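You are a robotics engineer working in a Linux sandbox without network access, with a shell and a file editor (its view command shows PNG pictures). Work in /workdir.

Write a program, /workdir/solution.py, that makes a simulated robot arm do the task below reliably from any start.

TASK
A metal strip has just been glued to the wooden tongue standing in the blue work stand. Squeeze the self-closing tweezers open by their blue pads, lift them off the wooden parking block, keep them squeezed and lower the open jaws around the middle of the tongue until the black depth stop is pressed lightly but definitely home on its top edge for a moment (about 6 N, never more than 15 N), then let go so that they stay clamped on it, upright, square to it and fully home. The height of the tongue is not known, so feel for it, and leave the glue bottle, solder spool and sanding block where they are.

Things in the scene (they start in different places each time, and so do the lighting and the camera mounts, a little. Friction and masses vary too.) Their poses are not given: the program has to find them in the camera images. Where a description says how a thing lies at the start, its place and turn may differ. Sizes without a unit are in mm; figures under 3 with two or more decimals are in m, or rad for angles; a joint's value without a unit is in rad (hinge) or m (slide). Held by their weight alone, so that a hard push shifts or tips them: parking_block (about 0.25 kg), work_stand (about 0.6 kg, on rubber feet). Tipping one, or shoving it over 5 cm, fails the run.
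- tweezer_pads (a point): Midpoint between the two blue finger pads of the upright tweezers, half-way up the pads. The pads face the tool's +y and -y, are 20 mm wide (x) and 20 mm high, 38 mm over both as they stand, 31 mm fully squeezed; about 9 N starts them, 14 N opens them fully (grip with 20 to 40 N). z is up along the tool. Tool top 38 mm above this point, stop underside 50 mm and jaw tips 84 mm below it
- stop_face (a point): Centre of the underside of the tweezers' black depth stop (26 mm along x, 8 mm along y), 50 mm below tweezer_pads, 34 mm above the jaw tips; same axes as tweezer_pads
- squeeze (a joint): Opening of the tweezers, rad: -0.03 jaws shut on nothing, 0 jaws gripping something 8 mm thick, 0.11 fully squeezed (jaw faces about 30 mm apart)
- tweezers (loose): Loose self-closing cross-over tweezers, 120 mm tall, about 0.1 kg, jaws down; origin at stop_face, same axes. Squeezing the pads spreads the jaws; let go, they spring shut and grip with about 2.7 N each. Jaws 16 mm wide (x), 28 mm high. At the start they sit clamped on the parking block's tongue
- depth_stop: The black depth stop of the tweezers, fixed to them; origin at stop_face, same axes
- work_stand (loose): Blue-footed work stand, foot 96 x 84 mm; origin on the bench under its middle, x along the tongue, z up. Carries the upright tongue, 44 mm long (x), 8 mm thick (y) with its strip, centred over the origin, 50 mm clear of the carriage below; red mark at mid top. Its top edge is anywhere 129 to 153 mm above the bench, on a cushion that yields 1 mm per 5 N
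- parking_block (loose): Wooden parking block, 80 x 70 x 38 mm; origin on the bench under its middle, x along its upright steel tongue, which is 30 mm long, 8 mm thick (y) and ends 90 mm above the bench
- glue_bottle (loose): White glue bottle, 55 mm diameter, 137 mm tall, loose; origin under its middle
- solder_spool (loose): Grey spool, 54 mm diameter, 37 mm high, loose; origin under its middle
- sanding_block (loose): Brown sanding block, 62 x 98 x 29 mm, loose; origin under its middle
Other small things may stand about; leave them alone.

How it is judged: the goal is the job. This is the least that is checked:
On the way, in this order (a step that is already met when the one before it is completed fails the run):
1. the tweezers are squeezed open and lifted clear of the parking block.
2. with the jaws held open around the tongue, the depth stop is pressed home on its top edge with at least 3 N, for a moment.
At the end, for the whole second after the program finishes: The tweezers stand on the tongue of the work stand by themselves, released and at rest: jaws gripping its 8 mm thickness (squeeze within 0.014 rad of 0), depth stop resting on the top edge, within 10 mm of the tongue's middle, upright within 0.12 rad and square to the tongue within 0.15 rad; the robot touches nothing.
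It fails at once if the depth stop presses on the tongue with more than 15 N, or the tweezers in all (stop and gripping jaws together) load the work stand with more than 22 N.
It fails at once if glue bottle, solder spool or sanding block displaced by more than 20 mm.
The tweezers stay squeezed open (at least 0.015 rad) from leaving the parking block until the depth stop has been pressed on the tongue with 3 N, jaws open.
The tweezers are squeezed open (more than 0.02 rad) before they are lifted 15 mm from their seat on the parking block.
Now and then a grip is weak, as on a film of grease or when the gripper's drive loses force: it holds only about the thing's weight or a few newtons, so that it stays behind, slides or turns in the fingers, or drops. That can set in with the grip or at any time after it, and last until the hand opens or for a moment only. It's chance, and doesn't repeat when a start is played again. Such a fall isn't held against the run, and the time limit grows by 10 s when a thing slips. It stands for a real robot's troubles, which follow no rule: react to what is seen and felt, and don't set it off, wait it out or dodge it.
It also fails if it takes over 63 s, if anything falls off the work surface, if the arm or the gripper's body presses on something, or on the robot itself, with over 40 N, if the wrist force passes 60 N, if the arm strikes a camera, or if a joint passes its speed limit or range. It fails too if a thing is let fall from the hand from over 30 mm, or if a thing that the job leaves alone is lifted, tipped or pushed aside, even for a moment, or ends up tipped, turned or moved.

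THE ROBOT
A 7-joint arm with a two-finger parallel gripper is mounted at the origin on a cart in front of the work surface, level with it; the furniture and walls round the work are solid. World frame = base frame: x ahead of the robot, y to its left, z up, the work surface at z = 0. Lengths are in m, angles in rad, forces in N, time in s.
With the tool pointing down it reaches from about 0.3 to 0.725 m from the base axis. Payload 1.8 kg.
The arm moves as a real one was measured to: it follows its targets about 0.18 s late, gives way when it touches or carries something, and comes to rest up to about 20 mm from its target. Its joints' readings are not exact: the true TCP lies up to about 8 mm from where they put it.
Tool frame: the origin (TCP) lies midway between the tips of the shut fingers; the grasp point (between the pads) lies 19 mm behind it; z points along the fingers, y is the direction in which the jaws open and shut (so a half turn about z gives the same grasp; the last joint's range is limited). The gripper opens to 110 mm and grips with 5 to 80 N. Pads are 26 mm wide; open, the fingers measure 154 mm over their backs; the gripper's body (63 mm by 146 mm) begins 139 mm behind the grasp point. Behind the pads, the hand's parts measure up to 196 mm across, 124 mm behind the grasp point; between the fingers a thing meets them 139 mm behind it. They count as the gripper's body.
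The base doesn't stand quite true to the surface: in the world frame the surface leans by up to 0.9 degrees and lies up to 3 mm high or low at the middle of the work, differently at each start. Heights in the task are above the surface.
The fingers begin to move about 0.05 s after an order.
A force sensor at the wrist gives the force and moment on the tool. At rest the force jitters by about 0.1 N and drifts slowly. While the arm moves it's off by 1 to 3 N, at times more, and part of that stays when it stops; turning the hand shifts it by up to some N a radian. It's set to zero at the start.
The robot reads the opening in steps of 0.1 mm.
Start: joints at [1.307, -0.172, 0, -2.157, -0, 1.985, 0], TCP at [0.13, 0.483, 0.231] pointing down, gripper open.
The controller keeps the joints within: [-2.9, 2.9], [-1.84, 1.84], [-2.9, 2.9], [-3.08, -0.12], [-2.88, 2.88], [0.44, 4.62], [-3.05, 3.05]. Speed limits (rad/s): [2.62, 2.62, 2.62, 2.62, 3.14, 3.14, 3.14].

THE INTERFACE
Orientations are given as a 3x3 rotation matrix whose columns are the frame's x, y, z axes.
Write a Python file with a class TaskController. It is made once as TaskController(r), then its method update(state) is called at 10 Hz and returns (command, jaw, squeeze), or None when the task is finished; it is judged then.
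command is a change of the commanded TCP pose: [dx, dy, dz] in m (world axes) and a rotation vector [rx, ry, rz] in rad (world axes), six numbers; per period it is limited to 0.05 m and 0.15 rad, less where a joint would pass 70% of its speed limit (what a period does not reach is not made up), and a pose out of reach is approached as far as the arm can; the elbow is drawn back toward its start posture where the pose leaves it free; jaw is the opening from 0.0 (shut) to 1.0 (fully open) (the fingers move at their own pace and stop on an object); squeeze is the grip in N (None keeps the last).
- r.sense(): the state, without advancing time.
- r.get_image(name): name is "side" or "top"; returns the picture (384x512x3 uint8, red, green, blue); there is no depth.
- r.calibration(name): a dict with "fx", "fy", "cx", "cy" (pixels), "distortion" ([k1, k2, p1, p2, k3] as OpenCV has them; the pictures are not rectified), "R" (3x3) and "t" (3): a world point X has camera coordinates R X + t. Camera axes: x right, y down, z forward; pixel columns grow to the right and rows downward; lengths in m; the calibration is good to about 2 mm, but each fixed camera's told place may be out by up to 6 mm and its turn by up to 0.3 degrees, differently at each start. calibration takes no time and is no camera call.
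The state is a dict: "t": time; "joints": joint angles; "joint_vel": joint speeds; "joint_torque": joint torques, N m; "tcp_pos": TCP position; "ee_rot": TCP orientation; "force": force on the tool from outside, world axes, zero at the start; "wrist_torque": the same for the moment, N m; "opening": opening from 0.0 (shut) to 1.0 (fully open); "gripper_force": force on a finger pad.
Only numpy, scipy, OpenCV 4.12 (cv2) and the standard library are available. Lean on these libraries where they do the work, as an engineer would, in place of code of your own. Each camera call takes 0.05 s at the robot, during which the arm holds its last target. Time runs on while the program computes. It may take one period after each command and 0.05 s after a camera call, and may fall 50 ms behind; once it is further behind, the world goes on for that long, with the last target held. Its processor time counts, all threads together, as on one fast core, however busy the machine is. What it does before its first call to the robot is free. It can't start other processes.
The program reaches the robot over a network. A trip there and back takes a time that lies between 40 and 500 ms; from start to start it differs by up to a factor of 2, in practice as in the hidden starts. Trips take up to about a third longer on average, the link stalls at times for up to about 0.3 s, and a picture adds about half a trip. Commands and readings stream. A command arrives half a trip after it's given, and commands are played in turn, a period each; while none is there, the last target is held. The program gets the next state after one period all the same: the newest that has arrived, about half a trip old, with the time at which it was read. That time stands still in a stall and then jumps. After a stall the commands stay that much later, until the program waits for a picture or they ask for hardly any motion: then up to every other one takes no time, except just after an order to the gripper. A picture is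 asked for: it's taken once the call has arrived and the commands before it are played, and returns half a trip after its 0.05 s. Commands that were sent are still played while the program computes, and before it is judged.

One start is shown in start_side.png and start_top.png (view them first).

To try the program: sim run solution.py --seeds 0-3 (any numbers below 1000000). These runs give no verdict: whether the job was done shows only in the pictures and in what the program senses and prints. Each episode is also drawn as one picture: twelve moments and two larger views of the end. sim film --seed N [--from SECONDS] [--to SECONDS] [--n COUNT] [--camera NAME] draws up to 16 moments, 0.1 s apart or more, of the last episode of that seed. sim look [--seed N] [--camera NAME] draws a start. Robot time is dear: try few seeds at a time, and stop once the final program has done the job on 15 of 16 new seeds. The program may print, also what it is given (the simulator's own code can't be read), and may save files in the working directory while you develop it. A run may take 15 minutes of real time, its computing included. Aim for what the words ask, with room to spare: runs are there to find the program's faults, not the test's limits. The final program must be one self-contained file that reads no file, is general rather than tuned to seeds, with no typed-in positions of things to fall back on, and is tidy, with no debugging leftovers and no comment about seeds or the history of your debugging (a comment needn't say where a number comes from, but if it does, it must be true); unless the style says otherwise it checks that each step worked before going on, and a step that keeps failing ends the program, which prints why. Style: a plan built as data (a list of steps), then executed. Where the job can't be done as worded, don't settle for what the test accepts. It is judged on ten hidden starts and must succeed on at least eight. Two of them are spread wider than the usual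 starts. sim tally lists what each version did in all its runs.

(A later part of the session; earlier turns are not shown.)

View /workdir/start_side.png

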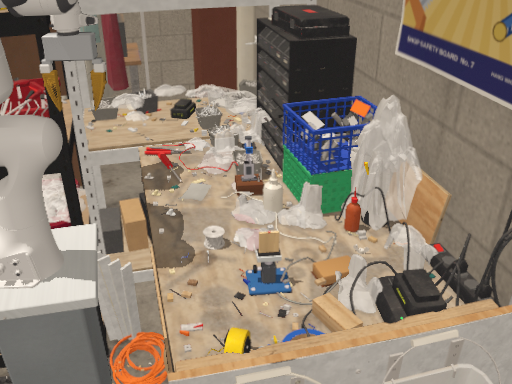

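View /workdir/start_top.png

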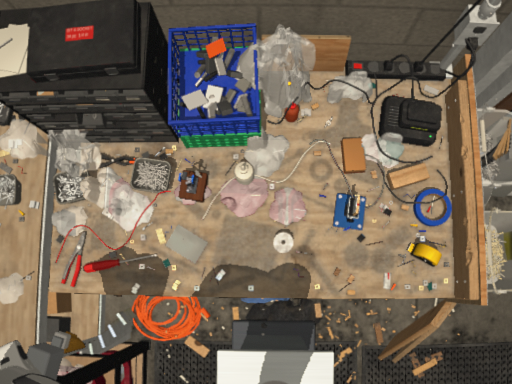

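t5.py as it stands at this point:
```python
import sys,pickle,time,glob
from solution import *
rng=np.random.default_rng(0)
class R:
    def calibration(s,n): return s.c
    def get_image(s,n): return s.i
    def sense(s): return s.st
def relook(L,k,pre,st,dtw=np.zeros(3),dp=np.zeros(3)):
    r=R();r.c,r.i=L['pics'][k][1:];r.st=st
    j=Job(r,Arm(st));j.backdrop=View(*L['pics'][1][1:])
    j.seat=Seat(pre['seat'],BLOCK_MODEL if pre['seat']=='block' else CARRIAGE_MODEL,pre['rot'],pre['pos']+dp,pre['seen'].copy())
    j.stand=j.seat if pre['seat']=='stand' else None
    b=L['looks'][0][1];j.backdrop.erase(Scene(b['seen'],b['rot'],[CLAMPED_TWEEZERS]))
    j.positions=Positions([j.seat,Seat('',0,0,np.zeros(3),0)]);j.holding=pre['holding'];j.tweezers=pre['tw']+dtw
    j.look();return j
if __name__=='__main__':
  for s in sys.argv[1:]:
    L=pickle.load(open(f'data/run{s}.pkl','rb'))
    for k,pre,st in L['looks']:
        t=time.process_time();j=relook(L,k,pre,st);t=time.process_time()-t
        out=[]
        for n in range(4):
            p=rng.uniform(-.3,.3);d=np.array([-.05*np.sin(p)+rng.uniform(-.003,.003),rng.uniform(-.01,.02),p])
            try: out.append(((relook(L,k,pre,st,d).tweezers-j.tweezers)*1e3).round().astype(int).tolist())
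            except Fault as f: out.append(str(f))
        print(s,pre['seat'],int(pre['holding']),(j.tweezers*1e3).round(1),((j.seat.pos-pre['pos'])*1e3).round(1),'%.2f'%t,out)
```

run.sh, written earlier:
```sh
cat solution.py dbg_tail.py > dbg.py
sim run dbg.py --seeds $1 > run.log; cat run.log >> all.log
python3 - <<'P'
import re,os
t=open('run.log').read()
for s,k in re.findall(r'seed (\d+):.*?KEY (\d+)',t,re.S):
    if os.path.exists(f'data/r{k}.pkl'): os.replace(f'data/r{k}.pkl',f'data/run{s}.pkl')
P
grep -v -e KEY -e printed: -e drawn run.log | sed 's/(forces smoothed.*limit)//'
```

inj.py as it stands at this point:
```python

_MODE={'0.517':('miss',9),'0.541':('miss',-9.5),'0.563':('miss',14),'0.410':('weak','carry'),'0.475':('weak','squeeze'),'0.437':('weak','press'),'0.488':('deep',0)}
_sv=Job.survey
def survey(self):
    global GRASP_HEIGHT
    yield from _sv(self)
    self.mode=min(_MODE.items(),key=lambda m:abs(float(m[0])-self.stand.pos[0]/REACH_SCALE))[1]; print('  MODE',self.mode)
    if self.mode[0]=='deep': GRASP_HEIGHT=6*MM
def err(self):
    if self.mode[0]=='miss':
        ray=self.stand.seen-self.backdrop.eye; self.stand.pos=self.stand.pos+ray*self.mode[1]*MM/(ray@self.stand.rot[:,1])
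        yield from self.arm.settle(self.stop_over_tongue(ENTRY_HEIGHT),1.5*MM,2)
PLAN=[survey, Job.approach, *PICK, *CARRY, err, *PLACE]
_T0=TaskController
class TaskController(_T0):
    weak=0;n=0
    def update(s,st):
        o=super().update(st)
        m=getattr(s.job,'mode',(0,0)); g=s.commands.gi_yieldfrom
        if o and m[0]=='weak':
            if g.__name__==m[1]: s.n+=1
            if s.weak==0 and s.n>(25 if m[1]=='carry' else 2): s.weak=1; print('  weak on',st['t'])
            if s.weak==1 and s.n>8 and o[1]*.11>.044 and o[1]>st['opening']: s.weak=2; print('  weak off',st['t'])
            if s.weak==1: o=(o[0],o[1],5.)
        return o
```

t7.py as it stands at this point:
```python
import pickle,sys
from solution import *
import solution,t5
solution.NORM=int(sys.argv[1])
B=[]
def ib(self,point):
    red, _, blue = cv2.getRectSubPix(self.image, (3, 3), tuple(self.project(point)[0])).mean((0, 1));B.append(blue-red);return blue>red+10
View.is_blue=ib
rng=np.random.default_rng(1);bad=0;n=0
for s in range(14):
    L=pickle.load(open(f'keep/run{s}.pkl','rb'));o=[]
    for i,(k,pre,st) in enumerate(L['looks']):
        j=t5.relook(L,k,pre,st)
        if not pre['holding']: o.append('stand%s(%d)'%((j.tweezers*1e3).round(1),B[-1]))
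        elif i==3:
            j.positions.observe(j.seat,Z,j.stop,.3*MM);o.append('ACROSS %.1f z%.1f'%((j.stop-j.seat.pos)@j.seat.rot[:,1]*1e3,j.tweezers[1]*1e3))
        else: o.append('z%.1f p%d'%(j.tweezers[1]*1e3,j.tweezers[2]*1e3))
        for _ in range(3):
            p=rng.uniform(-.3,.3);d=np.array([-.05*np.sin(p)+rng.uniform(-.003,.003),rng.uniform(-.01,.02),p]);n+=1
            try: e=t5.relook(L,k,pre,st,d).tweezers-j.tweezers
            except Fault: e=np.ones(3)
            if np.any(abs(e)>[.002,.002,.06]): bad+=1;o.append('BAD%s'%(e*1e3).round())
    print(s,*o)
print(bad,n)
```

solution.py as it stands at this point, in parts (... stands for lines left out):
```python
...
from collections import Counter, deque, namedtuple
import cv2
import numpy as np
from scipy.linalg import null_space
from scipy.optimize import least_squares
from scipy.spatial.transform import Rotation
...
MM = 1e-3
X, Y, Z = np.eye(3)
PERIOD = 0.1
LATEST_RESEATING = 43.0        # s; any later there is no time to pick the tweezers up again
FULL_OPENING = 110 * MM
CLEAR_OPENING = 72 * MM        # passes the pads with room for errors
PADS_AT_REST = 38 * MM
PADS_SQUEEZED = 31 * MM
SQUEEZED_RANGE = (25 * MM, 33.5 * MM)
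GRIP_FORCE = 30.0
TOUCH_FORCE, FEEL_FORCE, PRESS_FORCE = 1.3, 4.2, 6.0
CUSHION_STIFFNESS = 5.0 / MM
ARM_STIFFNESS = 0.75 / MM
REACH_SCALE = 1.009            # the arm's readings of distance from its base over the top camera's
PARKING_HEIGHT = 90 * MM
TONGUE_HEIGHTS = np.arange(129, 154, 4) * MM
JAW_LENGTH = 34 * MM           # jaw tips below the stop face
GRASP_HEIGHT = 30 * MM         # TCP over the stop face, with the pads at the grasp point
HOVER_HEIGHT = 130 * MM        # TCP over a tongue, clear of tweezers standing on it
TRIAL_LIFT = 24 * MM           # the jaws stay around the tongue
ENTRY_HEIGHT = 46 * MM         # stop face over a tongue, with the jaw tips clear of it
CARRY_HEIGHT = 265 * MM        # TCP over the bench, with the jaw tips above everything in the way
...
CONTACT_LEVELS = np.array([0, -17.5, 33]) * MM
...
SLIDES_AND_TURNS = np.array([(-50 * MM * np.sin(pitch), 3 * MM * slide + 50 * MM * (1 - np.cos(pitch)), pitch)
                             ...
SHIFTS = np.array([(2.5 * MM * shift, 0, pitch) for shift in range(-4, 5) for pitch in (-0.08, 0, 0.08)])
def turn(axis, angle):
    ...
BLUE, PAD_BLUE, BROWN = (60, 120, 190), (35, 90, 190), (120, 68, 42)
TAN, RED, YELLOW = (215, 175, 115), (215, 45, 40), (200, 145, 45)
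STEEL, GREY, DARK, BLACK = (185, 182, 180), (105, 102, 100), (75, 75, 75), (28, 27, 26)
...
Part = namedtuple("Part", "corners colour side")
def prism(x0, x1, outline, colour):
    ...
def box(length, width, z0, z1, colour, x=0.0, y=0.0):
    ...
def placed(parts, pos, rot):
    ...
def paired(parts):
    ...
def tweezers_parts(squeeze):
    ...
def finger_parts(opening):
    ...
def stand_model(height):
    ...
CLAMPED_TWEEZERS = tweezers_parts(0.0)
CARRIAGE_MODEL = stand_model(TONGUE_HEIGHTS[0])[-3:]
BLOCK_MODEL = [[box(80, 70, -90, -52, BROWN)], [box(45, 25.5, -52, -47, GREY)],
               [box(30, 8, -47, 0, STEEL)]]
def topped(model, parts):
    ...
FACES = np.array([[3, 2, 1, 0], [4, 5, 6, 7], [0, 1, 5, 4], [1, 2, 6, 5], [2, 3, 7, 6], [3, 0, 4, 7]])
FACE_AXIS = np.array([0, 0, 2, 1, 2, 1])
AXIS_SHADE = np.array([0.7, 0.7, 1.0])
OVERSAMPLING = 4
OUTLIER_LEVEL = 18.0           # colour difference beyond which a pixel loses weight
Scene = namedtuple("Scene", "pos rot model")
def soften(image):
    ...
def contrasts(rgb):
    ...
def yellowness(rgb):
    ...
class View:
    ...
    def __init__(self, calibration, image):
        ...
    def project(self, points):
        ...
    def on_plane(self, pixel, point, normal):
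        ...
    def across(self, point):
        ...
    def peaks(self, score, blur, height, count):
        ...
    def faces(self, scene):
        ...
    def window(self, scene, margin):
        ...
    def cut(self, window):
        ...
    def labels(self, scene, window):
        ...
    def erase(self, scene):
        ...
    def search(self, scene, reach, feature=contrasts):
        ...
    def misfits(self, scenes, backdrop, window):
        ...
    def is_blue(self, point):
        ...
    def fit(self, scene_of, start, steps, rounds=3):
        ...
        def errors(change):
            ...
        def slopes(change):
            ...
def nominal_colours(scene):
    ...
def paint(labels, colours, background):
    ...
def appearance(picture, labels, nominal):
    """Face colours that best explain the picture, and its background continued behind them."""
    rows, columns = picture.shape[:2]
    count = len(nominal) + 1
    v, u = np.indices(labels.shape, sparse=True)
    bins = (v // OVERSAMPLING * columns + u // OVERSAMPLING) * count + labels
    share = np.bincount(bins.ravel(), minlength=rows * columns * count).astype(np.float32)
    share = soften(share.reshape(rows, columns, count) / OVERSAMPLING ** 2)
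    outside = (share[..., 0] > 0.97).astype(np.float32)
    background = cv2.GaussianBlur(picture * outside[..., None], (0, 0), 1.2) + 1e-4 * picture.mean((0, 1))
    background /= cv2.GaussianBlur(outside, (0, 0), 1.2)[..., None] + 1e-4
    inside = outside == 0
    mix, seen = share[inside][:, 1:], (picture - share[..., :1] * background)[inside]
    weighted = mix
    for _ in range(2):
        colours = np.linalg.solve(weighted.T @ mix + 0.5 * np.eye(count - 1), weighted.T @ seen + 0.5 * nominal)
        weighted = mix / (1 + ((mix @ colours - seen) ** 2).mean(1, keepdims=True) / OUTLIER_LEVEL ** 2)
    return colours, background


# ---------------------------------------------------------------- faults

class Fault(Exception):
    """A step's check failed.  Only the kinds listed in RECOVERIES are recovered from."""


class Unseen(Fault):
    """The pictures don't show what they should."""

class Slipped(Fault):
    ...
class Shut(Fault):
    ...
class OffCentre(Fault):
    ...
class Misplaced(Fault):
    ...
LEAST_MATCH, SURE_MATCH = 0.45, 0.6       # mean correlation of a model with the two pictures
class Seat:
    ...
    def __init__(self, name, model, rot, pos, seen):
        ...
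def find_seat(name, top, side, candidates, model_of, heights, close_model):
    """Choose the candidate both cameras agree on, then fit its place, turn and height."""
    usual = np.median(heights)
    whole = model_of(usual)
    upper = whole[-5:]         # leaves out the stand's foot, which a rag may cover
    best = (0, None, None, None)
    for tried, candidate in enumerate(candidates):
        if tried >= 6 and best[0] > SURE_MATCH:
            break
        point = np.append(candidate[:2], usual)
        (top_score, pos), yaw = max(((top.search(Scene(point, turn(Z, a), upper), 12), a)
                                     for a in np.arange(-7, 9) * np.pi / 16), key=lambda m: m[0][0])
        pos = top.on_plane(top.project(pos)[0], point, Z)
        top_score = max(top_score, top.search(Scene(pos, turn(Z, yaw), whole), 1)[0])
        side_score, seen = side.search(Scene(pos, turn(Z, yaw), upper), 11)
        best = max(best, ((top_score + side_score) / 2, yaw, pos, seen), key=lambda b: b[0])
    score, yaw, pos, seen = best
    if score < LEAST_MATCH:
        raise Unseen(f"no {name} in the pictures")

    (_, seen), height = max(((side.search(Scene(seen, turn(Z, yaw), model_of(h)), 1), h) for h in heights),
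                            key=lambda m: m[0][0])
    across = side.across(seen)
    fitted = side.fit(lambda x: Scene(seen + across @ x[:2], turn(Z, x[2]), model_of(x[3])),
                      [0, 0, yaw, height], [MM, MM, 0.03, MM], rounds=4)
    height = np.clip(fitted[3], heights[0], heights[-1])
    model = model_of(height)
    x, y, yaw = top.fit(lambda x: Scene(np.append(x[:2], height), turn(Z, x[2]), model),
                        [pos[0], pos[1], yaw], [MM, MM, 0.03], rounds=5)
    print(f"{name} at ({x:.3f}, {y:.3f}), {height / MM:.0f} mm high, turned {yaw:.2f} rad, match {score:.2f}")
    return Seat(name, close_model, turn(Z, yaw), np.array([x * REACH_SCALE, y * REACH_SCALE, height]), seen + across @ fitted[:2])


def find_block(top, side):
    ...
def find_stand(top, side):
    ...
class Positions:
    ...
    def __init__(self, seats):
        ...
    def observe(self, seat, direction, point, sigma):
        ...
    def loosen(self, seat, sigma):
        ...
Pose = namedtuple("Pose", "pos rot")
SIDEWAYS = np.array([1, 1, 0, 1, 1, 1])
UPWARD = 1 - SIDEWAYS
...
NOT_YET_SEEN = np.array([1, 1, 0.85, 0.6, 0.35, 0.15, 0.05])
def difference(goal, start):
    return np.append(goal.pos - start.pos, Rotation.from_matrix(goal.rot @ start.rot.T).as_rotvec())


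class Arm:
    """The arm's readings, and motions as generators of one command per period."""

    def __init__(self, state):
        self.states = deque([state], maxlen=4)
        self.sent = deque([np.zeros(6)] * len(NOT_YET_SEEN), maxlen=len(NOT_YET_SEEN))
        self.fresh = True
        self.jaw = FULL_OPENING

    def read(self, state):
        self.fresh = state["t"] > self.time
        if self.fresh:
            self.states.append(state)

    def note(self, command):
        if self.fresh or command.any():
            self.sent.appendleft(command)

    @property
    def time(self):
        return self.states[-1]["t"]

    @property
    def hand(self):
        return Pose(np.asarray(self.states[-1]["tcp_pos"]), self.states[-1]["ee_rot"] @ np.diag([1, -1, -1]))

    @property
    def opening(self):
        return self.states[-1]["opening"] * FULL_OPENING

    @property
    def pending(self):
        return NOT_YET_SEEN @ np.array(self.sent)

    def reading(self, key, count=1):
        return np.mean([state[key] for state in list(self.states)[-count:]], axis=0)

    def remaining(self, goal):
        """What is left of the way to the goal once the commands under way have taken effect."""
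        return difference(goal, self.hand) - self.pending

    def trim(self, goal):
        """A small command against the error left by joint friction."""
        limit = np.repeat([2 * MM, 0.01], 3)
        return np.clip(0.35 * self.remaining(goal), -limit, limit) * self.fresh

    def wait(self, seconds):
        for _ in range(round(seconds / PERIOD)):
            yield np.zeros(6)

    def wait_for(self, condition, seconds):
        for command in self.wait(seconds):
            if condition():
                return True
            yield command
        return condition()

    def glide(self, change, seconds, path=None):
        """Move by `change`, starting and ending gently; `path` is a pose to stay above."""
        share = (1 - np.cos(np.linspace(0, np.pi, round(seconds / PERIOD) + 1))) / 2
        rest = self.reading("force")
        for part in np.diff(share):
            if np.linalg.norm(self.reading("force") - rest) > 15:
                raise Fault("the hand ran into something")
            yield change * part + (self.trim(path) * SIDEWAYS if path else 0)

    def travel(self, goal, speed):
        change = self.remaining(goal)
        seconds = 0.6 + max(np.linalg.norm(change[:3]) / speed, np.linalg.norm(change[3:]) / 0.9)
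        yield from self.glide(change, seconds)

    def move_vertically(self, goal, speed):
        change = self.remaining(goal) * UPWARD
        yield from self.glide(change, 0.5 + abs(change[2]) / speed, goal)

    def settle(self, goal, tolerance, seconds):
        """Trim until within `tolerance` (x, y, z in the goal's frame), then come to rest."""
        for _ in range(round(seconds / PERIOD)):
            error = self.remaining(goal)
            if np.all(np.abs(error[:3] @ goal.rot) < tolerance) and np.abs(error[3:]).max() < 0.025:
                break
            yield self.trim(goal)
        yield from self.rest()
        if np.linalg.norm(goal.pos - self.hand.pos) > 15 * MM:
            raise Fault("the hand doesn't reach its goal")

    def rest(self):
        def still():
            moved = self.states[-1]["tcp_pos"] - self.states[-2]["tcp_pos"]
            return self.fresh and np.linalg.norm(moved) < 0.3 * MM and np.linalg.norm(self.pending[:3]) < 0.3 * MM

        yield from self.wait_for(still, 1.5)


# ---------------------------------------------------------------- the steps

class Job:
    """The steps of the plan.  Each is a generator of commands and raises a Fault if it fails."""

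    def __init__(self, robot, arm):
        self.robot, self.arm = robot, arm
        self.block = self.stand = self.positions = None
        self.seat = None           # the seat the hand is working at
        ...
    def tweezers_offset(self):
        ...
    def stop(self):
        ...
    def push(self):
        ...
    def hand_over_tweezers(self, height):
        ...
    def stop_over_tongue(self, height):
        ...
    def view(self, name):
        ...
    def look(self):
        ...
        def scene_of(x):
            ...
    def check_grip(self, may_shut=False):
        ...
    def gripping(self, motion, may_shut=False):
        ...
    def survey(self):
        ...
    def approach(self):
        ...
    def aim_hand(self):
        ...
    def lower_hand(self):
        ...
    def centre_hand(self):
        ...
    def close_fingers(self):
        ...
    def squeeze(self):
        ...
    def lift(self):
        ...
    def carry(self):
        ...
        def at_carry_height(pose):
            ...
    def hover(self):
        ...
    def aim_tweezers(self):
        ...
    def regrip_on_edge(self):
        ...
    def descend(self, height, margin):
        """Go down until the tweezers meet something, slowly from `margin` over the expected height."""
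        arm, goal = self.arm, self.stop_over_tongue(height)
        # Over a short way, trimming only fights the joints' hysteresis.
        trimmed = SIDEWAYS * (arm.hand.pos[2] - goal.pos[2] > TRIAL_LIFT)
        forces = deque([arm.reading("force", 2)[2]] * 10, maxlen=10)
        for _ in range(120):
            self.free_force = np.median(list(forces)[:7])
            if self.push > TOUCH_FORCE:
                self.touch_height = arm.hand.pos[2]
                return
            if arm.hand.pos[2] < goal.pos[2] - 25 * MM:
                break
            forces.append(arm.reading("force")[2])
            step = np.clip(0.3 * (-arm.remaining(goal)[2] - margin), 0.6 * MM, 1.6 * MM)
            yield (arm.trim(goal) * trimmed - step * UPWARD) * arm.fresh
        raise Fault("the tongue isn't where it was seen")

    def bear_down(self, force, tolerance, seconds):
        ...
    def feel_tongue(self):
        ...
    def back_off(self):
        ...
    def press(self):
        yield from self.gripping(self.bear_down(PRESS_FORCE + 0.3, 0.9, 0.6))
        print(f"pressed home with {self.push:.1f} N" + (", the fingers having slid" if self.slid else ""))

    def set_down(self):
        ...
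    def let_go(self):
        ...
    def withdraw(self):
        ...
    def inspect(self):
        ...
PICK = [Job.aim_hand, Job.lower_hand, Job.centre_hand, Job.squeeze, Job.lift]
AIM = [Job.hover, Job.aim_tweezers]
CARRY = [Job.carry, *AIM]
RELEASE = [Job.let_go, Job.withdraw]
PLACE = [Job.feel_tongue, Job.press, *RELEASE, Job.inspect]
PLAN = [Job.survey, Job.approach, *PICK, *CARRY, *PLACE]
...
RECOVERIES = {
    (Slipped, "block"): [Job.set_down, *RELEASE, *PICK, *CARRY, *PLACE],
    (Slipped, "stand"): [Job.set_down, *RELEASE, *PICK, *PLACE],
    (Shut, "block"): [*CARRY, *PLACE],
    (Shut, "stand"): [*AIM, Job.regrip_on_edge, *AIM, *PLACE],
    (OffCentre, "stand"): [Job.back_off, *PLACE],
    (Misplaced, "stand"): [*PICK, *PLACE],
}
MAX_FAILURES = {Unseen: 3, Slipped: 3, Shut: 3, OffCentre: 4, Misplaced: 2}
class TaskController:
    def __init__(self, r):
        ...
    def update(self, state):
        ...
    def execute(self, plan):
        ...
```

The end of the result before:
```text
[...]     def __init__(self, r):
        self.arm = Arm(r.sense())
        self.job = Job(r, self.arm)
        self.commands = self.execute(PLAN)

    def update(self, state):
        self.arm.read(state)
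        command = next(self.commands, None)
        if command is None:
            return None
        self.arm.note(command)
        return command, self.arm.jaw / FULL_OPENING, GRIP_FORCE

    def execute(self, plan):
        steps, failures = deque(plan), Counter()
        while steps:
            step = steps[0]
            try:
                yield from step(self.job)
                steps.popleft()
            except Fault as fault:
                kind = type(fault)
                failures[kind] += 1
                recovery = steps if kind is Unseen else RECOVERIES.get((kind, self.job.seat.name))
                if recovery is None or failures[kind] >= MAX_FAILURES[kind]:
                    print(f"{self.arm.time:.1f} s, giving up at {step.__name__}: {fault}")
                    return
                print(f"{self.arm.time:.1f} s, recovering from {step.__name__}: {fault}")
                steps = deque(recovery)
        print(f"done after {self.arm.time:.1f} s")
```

```bash
cd /workdir; python3 - <<'E'
s=open('solution.py').read()
def rep(a,b):
    global s
    assert s.count(a)==1,(a,s.count(a)); s=s.replace(a,b)
rep('''    return Seat(name, close_model, turn(Z, yaw), np.array([x * REACH_SCALE, y * REACH_SCALE, height]), seen + across @ fitted[:2])''','''    pos = np.array([x * REACH_SCALE, y * REACH_SCALE, height])
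    return Seat(name, close_model, turn(Z, yaw), pos, seen + across @ fitted[:2])''')
rep('''"""A step's check failed.  Only the kinds listed in RECOVERIES are recovered from."""''','''"""A step's check failed.  A plain Fault ends the job; the kinds below are recovered from."""''')
rep('''        yield from self.gripping(self.bear_down(PRESS_FORCE + 0.3, 0.9, 0.6))
''','''        # The push creeps up on its target from below, so the target is a little high.
        yield from self.gripping(self.bear_down(PRESS_FORCE + 0.3, 0.9, 0.6))
''')
rep('''"""The steps of the plan.  Each is a generator of commands and raises a Fault if it fails."""''','''"""The plan's steps and their helpers.  A step yields commands and raises a Fault if it fails."""''')
open('solution.py','w').write(s)
t=open('inj.py').read()
t=t.replace("'0.541':('miss',-9.5)","'0.541':('behind',0)").replace("'0.563':('miss',14)","'0.563':('miss',-13)").replace("s.n>8 and ","(s.n>8 or m[1]=='press') and ")
t=t.replace("        o=super().update(st)\n","""        if getattr(s,'fake',0)==1: st=dict(st,opening=28.9/110)
        o=super().update(st)
        if o and getattr(s.job,'mode',(0,))[0]=='behind':
            nm=s.commands.gi_yieldfrom.__name__
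            if nm=='lift' and not getattr(s,'fake',0): s.fake=1
            if getattr(s,'fake',0)==1:
                if nm in('lift','set_down'): o=(o[0],39/110,o[2])
                else: s.fake=2
""")
open('inj.py','w').write(t)
E
bash run.sh 0-2 inj.py | grep -v look; bash run.sh 5 inj.py | grep -v look
cat > t9.py <<'E'
import pickle
from solution import *
import t5
S=[];_s=View.search
def sr(self,*a):
    r=_s(self,*a);S.append(r[0]);return r
View.search=sr
for s in range(14):
    L=pickle.load(open(f'keep/run{s}.pkl','rb'))
    for k,pre,st in L['looks']: t5.relook(L,k,pre,st)
print('finger scores',np.sort(S)[:5].round(2))
E
OMP_NUM_THREADS=1 python3 t9.py
```

```text
seed 0: ran (47.7 s, 1.65 s of it while the program computed)
  peaks : {'wrist_N': 8.15, 'joint_speed': 0.31}
    block at (0.500, -0.235), 90 mm high, turned 0.23 rad, match 0.81
    stand at (0.517, 0.116), 131 mm high, turned -0.50 rad, match 0.65
      MODE ('miss', 9)
    pads felt -6.1 mm from the middle of the hand
    32.0 s, recovering from feel_tongue: touched down -2.7 mm along and +5.7 mm across the tongue, pitch +0.02 rad
    touched down +0.8 mm along and +0.8 mm across the tongue, pitch +0.02 rad
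    pressed home with 5.9 N
    the tweezers stand +0.5 mm from the middle, stop -0.5 mm over the edge, pitch +0.01 rad
    done after 46.3 s
       survey 0.0, approach 1.4, aim_hand 5.6, lower_hand 6.0, centre_hand 8.4, squeeze 11.8, lift 12.9, carry 14.2, hover 19.0, aim_tweezers 20.6, err 22.1, feel_tongue 23.3, back_off 31.7, feel_tongue 35.5, press 40.7, let_go 42.5, withdraw 43.7, inspect 45.8, end 46.3
seed 1: ran (44.28 s, 1.68 s of it while the program computed)
  peaks : {'wrist_N': 8.04, 'joint_speed': 0.29}
    block at (0.494, 0.132), 90 mm high, turned -0.10 rad, match 0.80
    stand at (0.541, -0.151), 150 mm high, turned 0.45 rad, match 0.73
      MODE ('behind', 0)
    pads felt -9.7 mm from the middle of the hand
    13.1 s, recovering from lift: the tweezers didn't come up with the hand
    pads felt +2.7 mm from the middle of the hand
    touched down +1.3 mm along and +2.3 mm across the tongue, pitch +0.01 rad
    pressed home with 5.9 N
    the tweezers stand +2.8 mm from the middle, stop +0.1 mm over the edge, pitch +0.01 rad
    done after 42.9 s
       survey 0.0, approach 1.2, aim_hand 4.7, lower_hand 5.2, centre_hand 7.6, squeeze 10.2, lift 11.4, let_go 12.8, withdraw 13.7, aim_hand 15.6, lower_hand 16.1, centre_hand 18.5, squeeze 21.8, lift 22.7, carry 24.1, hover 28.5, aim_tweezers 29.9, feel_tongue 31.9, press 36.9, let_go 38.8, withdraw 40.2, inspect 42.2, end 42.9
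seed 2: ran (48.96 s, 1.52 s of it while the program computed)
  peaks : {'wrist_N': 7.99, 'joint_speed': 0.25}
    block at (0.438, -0.069), 90 mm high, turned -0.44 rad, match 0.82
    stand at (0.563, 0.200), 145 mm high, turned -0.42 rad, match 0.67
      MODE ('miss', -13)
    pads felt -5.1 mm from the middle of the hand
    32.6 s, recovering from feel_tongue: touched down +3.1 mm along and -11.3 mm across the tongue, pitch +0.01 rad
    touched down -0.2 mm along and +0.8 mm across the tongue, pitch -0.00 rad
    pressed home with 5.8 N
    the tweezers stand -0.2 mm from the middle, stop -0.3 mm over the edge, pitch -0.00 rad
    done after 47.5 s
       survey 0.0, approach 1.2, aim_hand 5.2, lower_hand 5.7, centre_hand 8.1, squeeze 11.1, lift 12.1, carry 13.6, hover 18.1, aim_tweezers 19.6, err 21.4, feel_tongue 22.7, back_off 32.3, feel_tongue 36.1, press 41.6, let_go 43.5, withdraw 44.9, inspect 47.0, end 47.5
3 run
seed 5: ran (51.22 s, 2.52 s of it while the program computed)
  peaks : {'wrist_N': 8.53, 'joint_speed': 0.19}
    block at (0.571, 0.083), 90 mm high, turned -0.44 rad, match 0.61
    stand at (0.437, -0.259), 153 mm high, turned -0.22 rad, match 0.75
      MODE ('weak', 'press')
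    pads felt -5.3 mm from the middle of the hand
    touched down -0.5 mm along and +2.2 mm across the tongue, pitch -0.01 rad
      weak on 28.7583
    28.9 s, recovering from press: the fingers have given way and the jaws have shut on the tongue
      weak off 29.2583
    pads felt -0.0 mm from the middle of the hand
    touched down -1.4 mm along and +0.3 mm across the tongue, pitch -0.00 rad
    pressed home with 6.1 N
    the tweezers stand -0.9 mm from the middle, stop -0.4 mm over the edge, pitch +0.01 rad
    done after 49.8 s
       survey 0.0, approach 2.0, aim_hand 5.6, lower_hand 6.2, centre_hand 8.5, squeeze 12.2, lift 13.3, carry 14.7, hover 19.4, aim_tweezers 21.0, feel_tongue 23.0, press 28.1, let_go 28.9, withdraw 29.6, aim_hand 31.6, lower_hand 32.2, centre_hand 34.6, squeeze 37.6, lift 38.3, feel_tongue 39.8, press 43.9, let_go 45.9, withdraw 47.2, inspect 49.2, end 49.8
1 run
finger scores [0.77 0.79 0.8  0.8  0.81]
```

```bash
cd /workdir; sed -i 's/if arm.hand.pos\[2\] < goal.pos\[2\] - 25 \* MM:/if arm.hand.pos[2] < goal.pos[2] - 30 * MM:/' solution.py; sim run solution.py --seeds 200-207 | tee f1.log | grep -v printed: | sed 's/(forces smoothed.*limit)//'
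```

```text
seed 200: ran (39.89 s, 2.51 s of it while the program computed)
  peaks : {'wrist_N': 8.29, 'joint_speed': 0.23}
    block at (0.487, -0.138), 90 mm high, turned -0.13 rad, match 0.83
    stand at (0.491, 0.136), 153 mm high, turned -0.32 rad, match 0.73
    pads felt -1.1 mm from the middle of the hand
    26.9 s, recovering from feel_tongue: touched down +0.9 mm along and -3.3 mm across the tongue, pitch -0.01 rad
    touched down +1.3 mm along and +1.3 mm across the tongue, pitch -0.01 rad
    pressed home with 5.8 N
    the tweezers stand +1.1 mm from the middle, stop -0.6 mm over the edge, pitch -0.02 rad
    done after 38.2 s
seed 201: ran (36.14 s, 2.62 s of it while the program computed)
  peaks : {'wrist_N': 8.28, 'joint_speed': 0.29}
    block at (0.399, -0.239), 90 mm high, turned 0.04 rad, match 0.81
    stand at (0.537, 0.154), 129 mm high, turned 0.09 rad, match 0.58
    pads felt -5.8 mm from the middle of the hand
    touched down -0.3 mm along and -0.9 mm across the tongue, pitch +0.01 rad
    pressed home with 5.7 N
    the tweezers stand +0.1 mm from the middle, stop -0.6 mm over the edge, pitch +0.01 rad
    done after 34.8 s
seed 202: ran (34.56 s, 1.68 s of it while the program computed)
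  peaks : {'wrist_N': 8.31, 'joint_speed': 0.21}
    block at (0.587, -0.080), 90 mm high, turned 0.34 rad, match 0.78
    stand at (0.530, 0.195), 138 mm high, turned 0.19 rad, match 0.71
    pads felt -3.8 mm from the middle of the hand
    touched down -1.1 mm along and -2.1 mm across the tongue, pitch +0.02 rad
    pressed home with 5.9 N
    the tweezers stand -0.4 mm from the middle, stop -0.4 mm over the edge, pitch +0.01 rad
    done after 33.1 s
seed 203: ran (36.06 s, 3.37 s of it while the program computed)
  peaks : {'wrist_N': 7.94, 'joint_speed': 0.23}
    block at (0.582, -0.141), 90 mm high, turned -0.06 rad, match 0.81
    stand at (0.565, 0.152), 142 mm high, turned -0.25 rad, match 0.58
    pads felt -10.5 mm from the middle of the hand
    touched down +0.7 mm along and +1.4 mm across the tongue, pitch +0.01 rad
    pressed home with 5.8 N
    the tweezers stand +0.9 mm from the middle, stop -0.0 mm over the edge, pitch -0.01 rad
    done after 34.6 s
seed 204: ran (33.98 s, 1.42 s of it while the program computed)
  peaks : {'wrist_N': 8.17, 'joint_speed': 0.25}
    block at (0.439, -0.089), 90 mm high, turned -0.22 rad, match 0.80
    stand at (0.531, 0.218), 134 mm high, turned -0.28 rad, match 0.73
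    pads felt -3.0 mm from the middle of the hand
    touched down +0.2 mm along and -1.5 mm across the tongue, pitch +0.02 rad
    pressed home with 5.7 N
    the tweezers stand -0.1 mm from the middle, stop -0.4 mm over the edge, pitch +0.00 rad
    done after 32.6 s
seed 205: ran (34.25 s, 1.62 s of it while the program computed)
  peaks : {'wrist_N': 8.12, 'joint_speed': 0.24}
    block at (0.591, -0.160), 90 mm high, turned -0.38 rad, match 0.65
    stand at (0.518, 0.193), 148 mm high, turned -0.31 rad, match 0.68
    pads felt -5.1 mm from the middle of the hand
    touched down -0.2 mm along and +1.0 mm across the tongue, pitch +0.01 rad
    pressed home with 5.8 N
    the tweezers stand +0.1 mm from the middle, stop +0.1 mm over the edge, pitch +0.01 rad
    done after 32.9 s
seed 206: ran (39.48 s, 1.8 s of it while the program computed)
  peaks : {'wrist_N': 3.27, 'joint_speed': 0.46}
    block at (0.572, -0.122), 90 mm high, turned 0.37 rad, match 0.80
    stand at (0.429, 0.165), 133 mm high, turned -0.17 rad, match 0.72
    pads felt -4.6 mm from the middle of the hand
    29.4 s, recovering from feel_tongue: touched down -23.8 mm along and +2.3 mm across the tongue, pitch +0.48 rad
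    38.0 s, giving up at feel_tongue: the tongue isn't where it was seen
seed 207: ran (44.91 s, 2.01 s of it while the program computed)
  peaks : {'wrist_N': 6.24, 'joint_speed': 0.26}
    block at (0.431, -0.110), 90 mm high, turned -0.21 rad, match 0.67
    stand at (0.428, 0.164), 143 mm high, turned 0.08 rad, match 0.69
    pads felt -3.0 mm from the middle of the hand
    27.3 s, recovering from feel_tongue: touched down -0.8 mm along and -2.6 mm across the tongue, pitch +0.05 rad
    33.2 s, recovering from feel_tongue: touched down +1.7 mm along and +0.6 mm across the tongue, pitch +0.11 rad
    touched down -1.5 mm along and -0.6 mm across the tongue, pitch -0.02 rad
    pressed home with 5.8 N
    the tweezers stand -1.0 mm from the middle, stop -1.0 mm over the edge, pitch -0.02 rad
    done after 43.5 s
seed 200 drawn, picture: /workdir/pics/film_100_200.png
seed 201 drawn, picture: /workdir/pics/film_100_201.png
seed 202 drawn, picture: /workdir/pics/film_100_202.png
seed 203 drawn, picture: /workdir/pics/film_100_203.png
seed 204 drawn, picture: /workdir/pics/film_100_204.png
seed 205 drawn, picture: /workdir/pics/film_100_205.png
seed 206 drawn, picture: /workdir/pics/film_100_206.png
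seed 207 drawn, picture: /workdir/pics/film_100_207.png
8 run
```

```bash
cd /workdir; sim film --seed 206 --from 21 --to 38 --n 16 --camera side; sim film --seed 207 --from 22 --to 44 --n 16 --camera side; sim tally | tail -5; ls -t pics | head -3; python3 -c "
import cv2,glob,os
for f in sorted(glob.glob('pics/part_20*')): print(f,cv2.imread(f).shape)"
```

```text
picture: /workdir/pics/part_1_206.png
picture: /workdir/pics/part_2_207.png
version 5, dbg.py: 8 runs, on seeds 3-10; peak wrist force 8 N, highest fall 0 mm, largest shift of a thing to be left alone 0 mm
version 6, dbg.py: 3 runs, on seeds 11-13; peak wrist force 9 N, highest fall 0 mm, largest shift of a thing to be left alone 0 mm
version 7, dbg.py: 7 runs, on seeds 0-6; peak wrist force 9 N, highest fall 1 mm, largest shift of a thing to be left alone 0 mm
version 8, dbg.py: 4 runs, on seeds 0-2,5; peak wrist force 8 N, highest fall 0 mm, largest shift of a thing to be left alone 0 mm
version 9, solution.py as it stands: 8 runs, on seeds 200-207; peak wrist force 8 N, highest fall 0 mm, largest shift of a thing to be left alone 0 mm
part_2_207.png
part_1_206.png
film_100_207.png
```

```bash
cd /workdir; python3 -c "
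import cv2,numpy as np
for f in ('pics/part_1_206.png','pics/part_2_207.png'):
    i=cv2.imread(f);print(i.shape);h,w=i.shape[0]//4,i.shape[1]//4
    T=[cv2.resize(np.vstack([i[r*h:r*h+16,c*w:c*w+int(w*.2)],i[r*h+int(h*.24):r*h+int(h*.56),c*w+int(w*.33):c*w+int(w*.33)+int(w*.2)]]),(240,340),interpolation=cv2.INTER_CUBIC) for r in range(4) for c in range(4)]
    cv2.imwrite('z'+f[-7:],np.vstack([np.hstack(T[:8]),np.hstack(T[8:])]))
cv2.imwrite('c.png',np.vstack([cv2.imread('z206.png'),cv2.imread('z207.png')]))"
```

View /workdir/c.png

View /workdir/pics/film_100_206.png

```text
(900, 1200, 3)
(900, 1200, 3)
```

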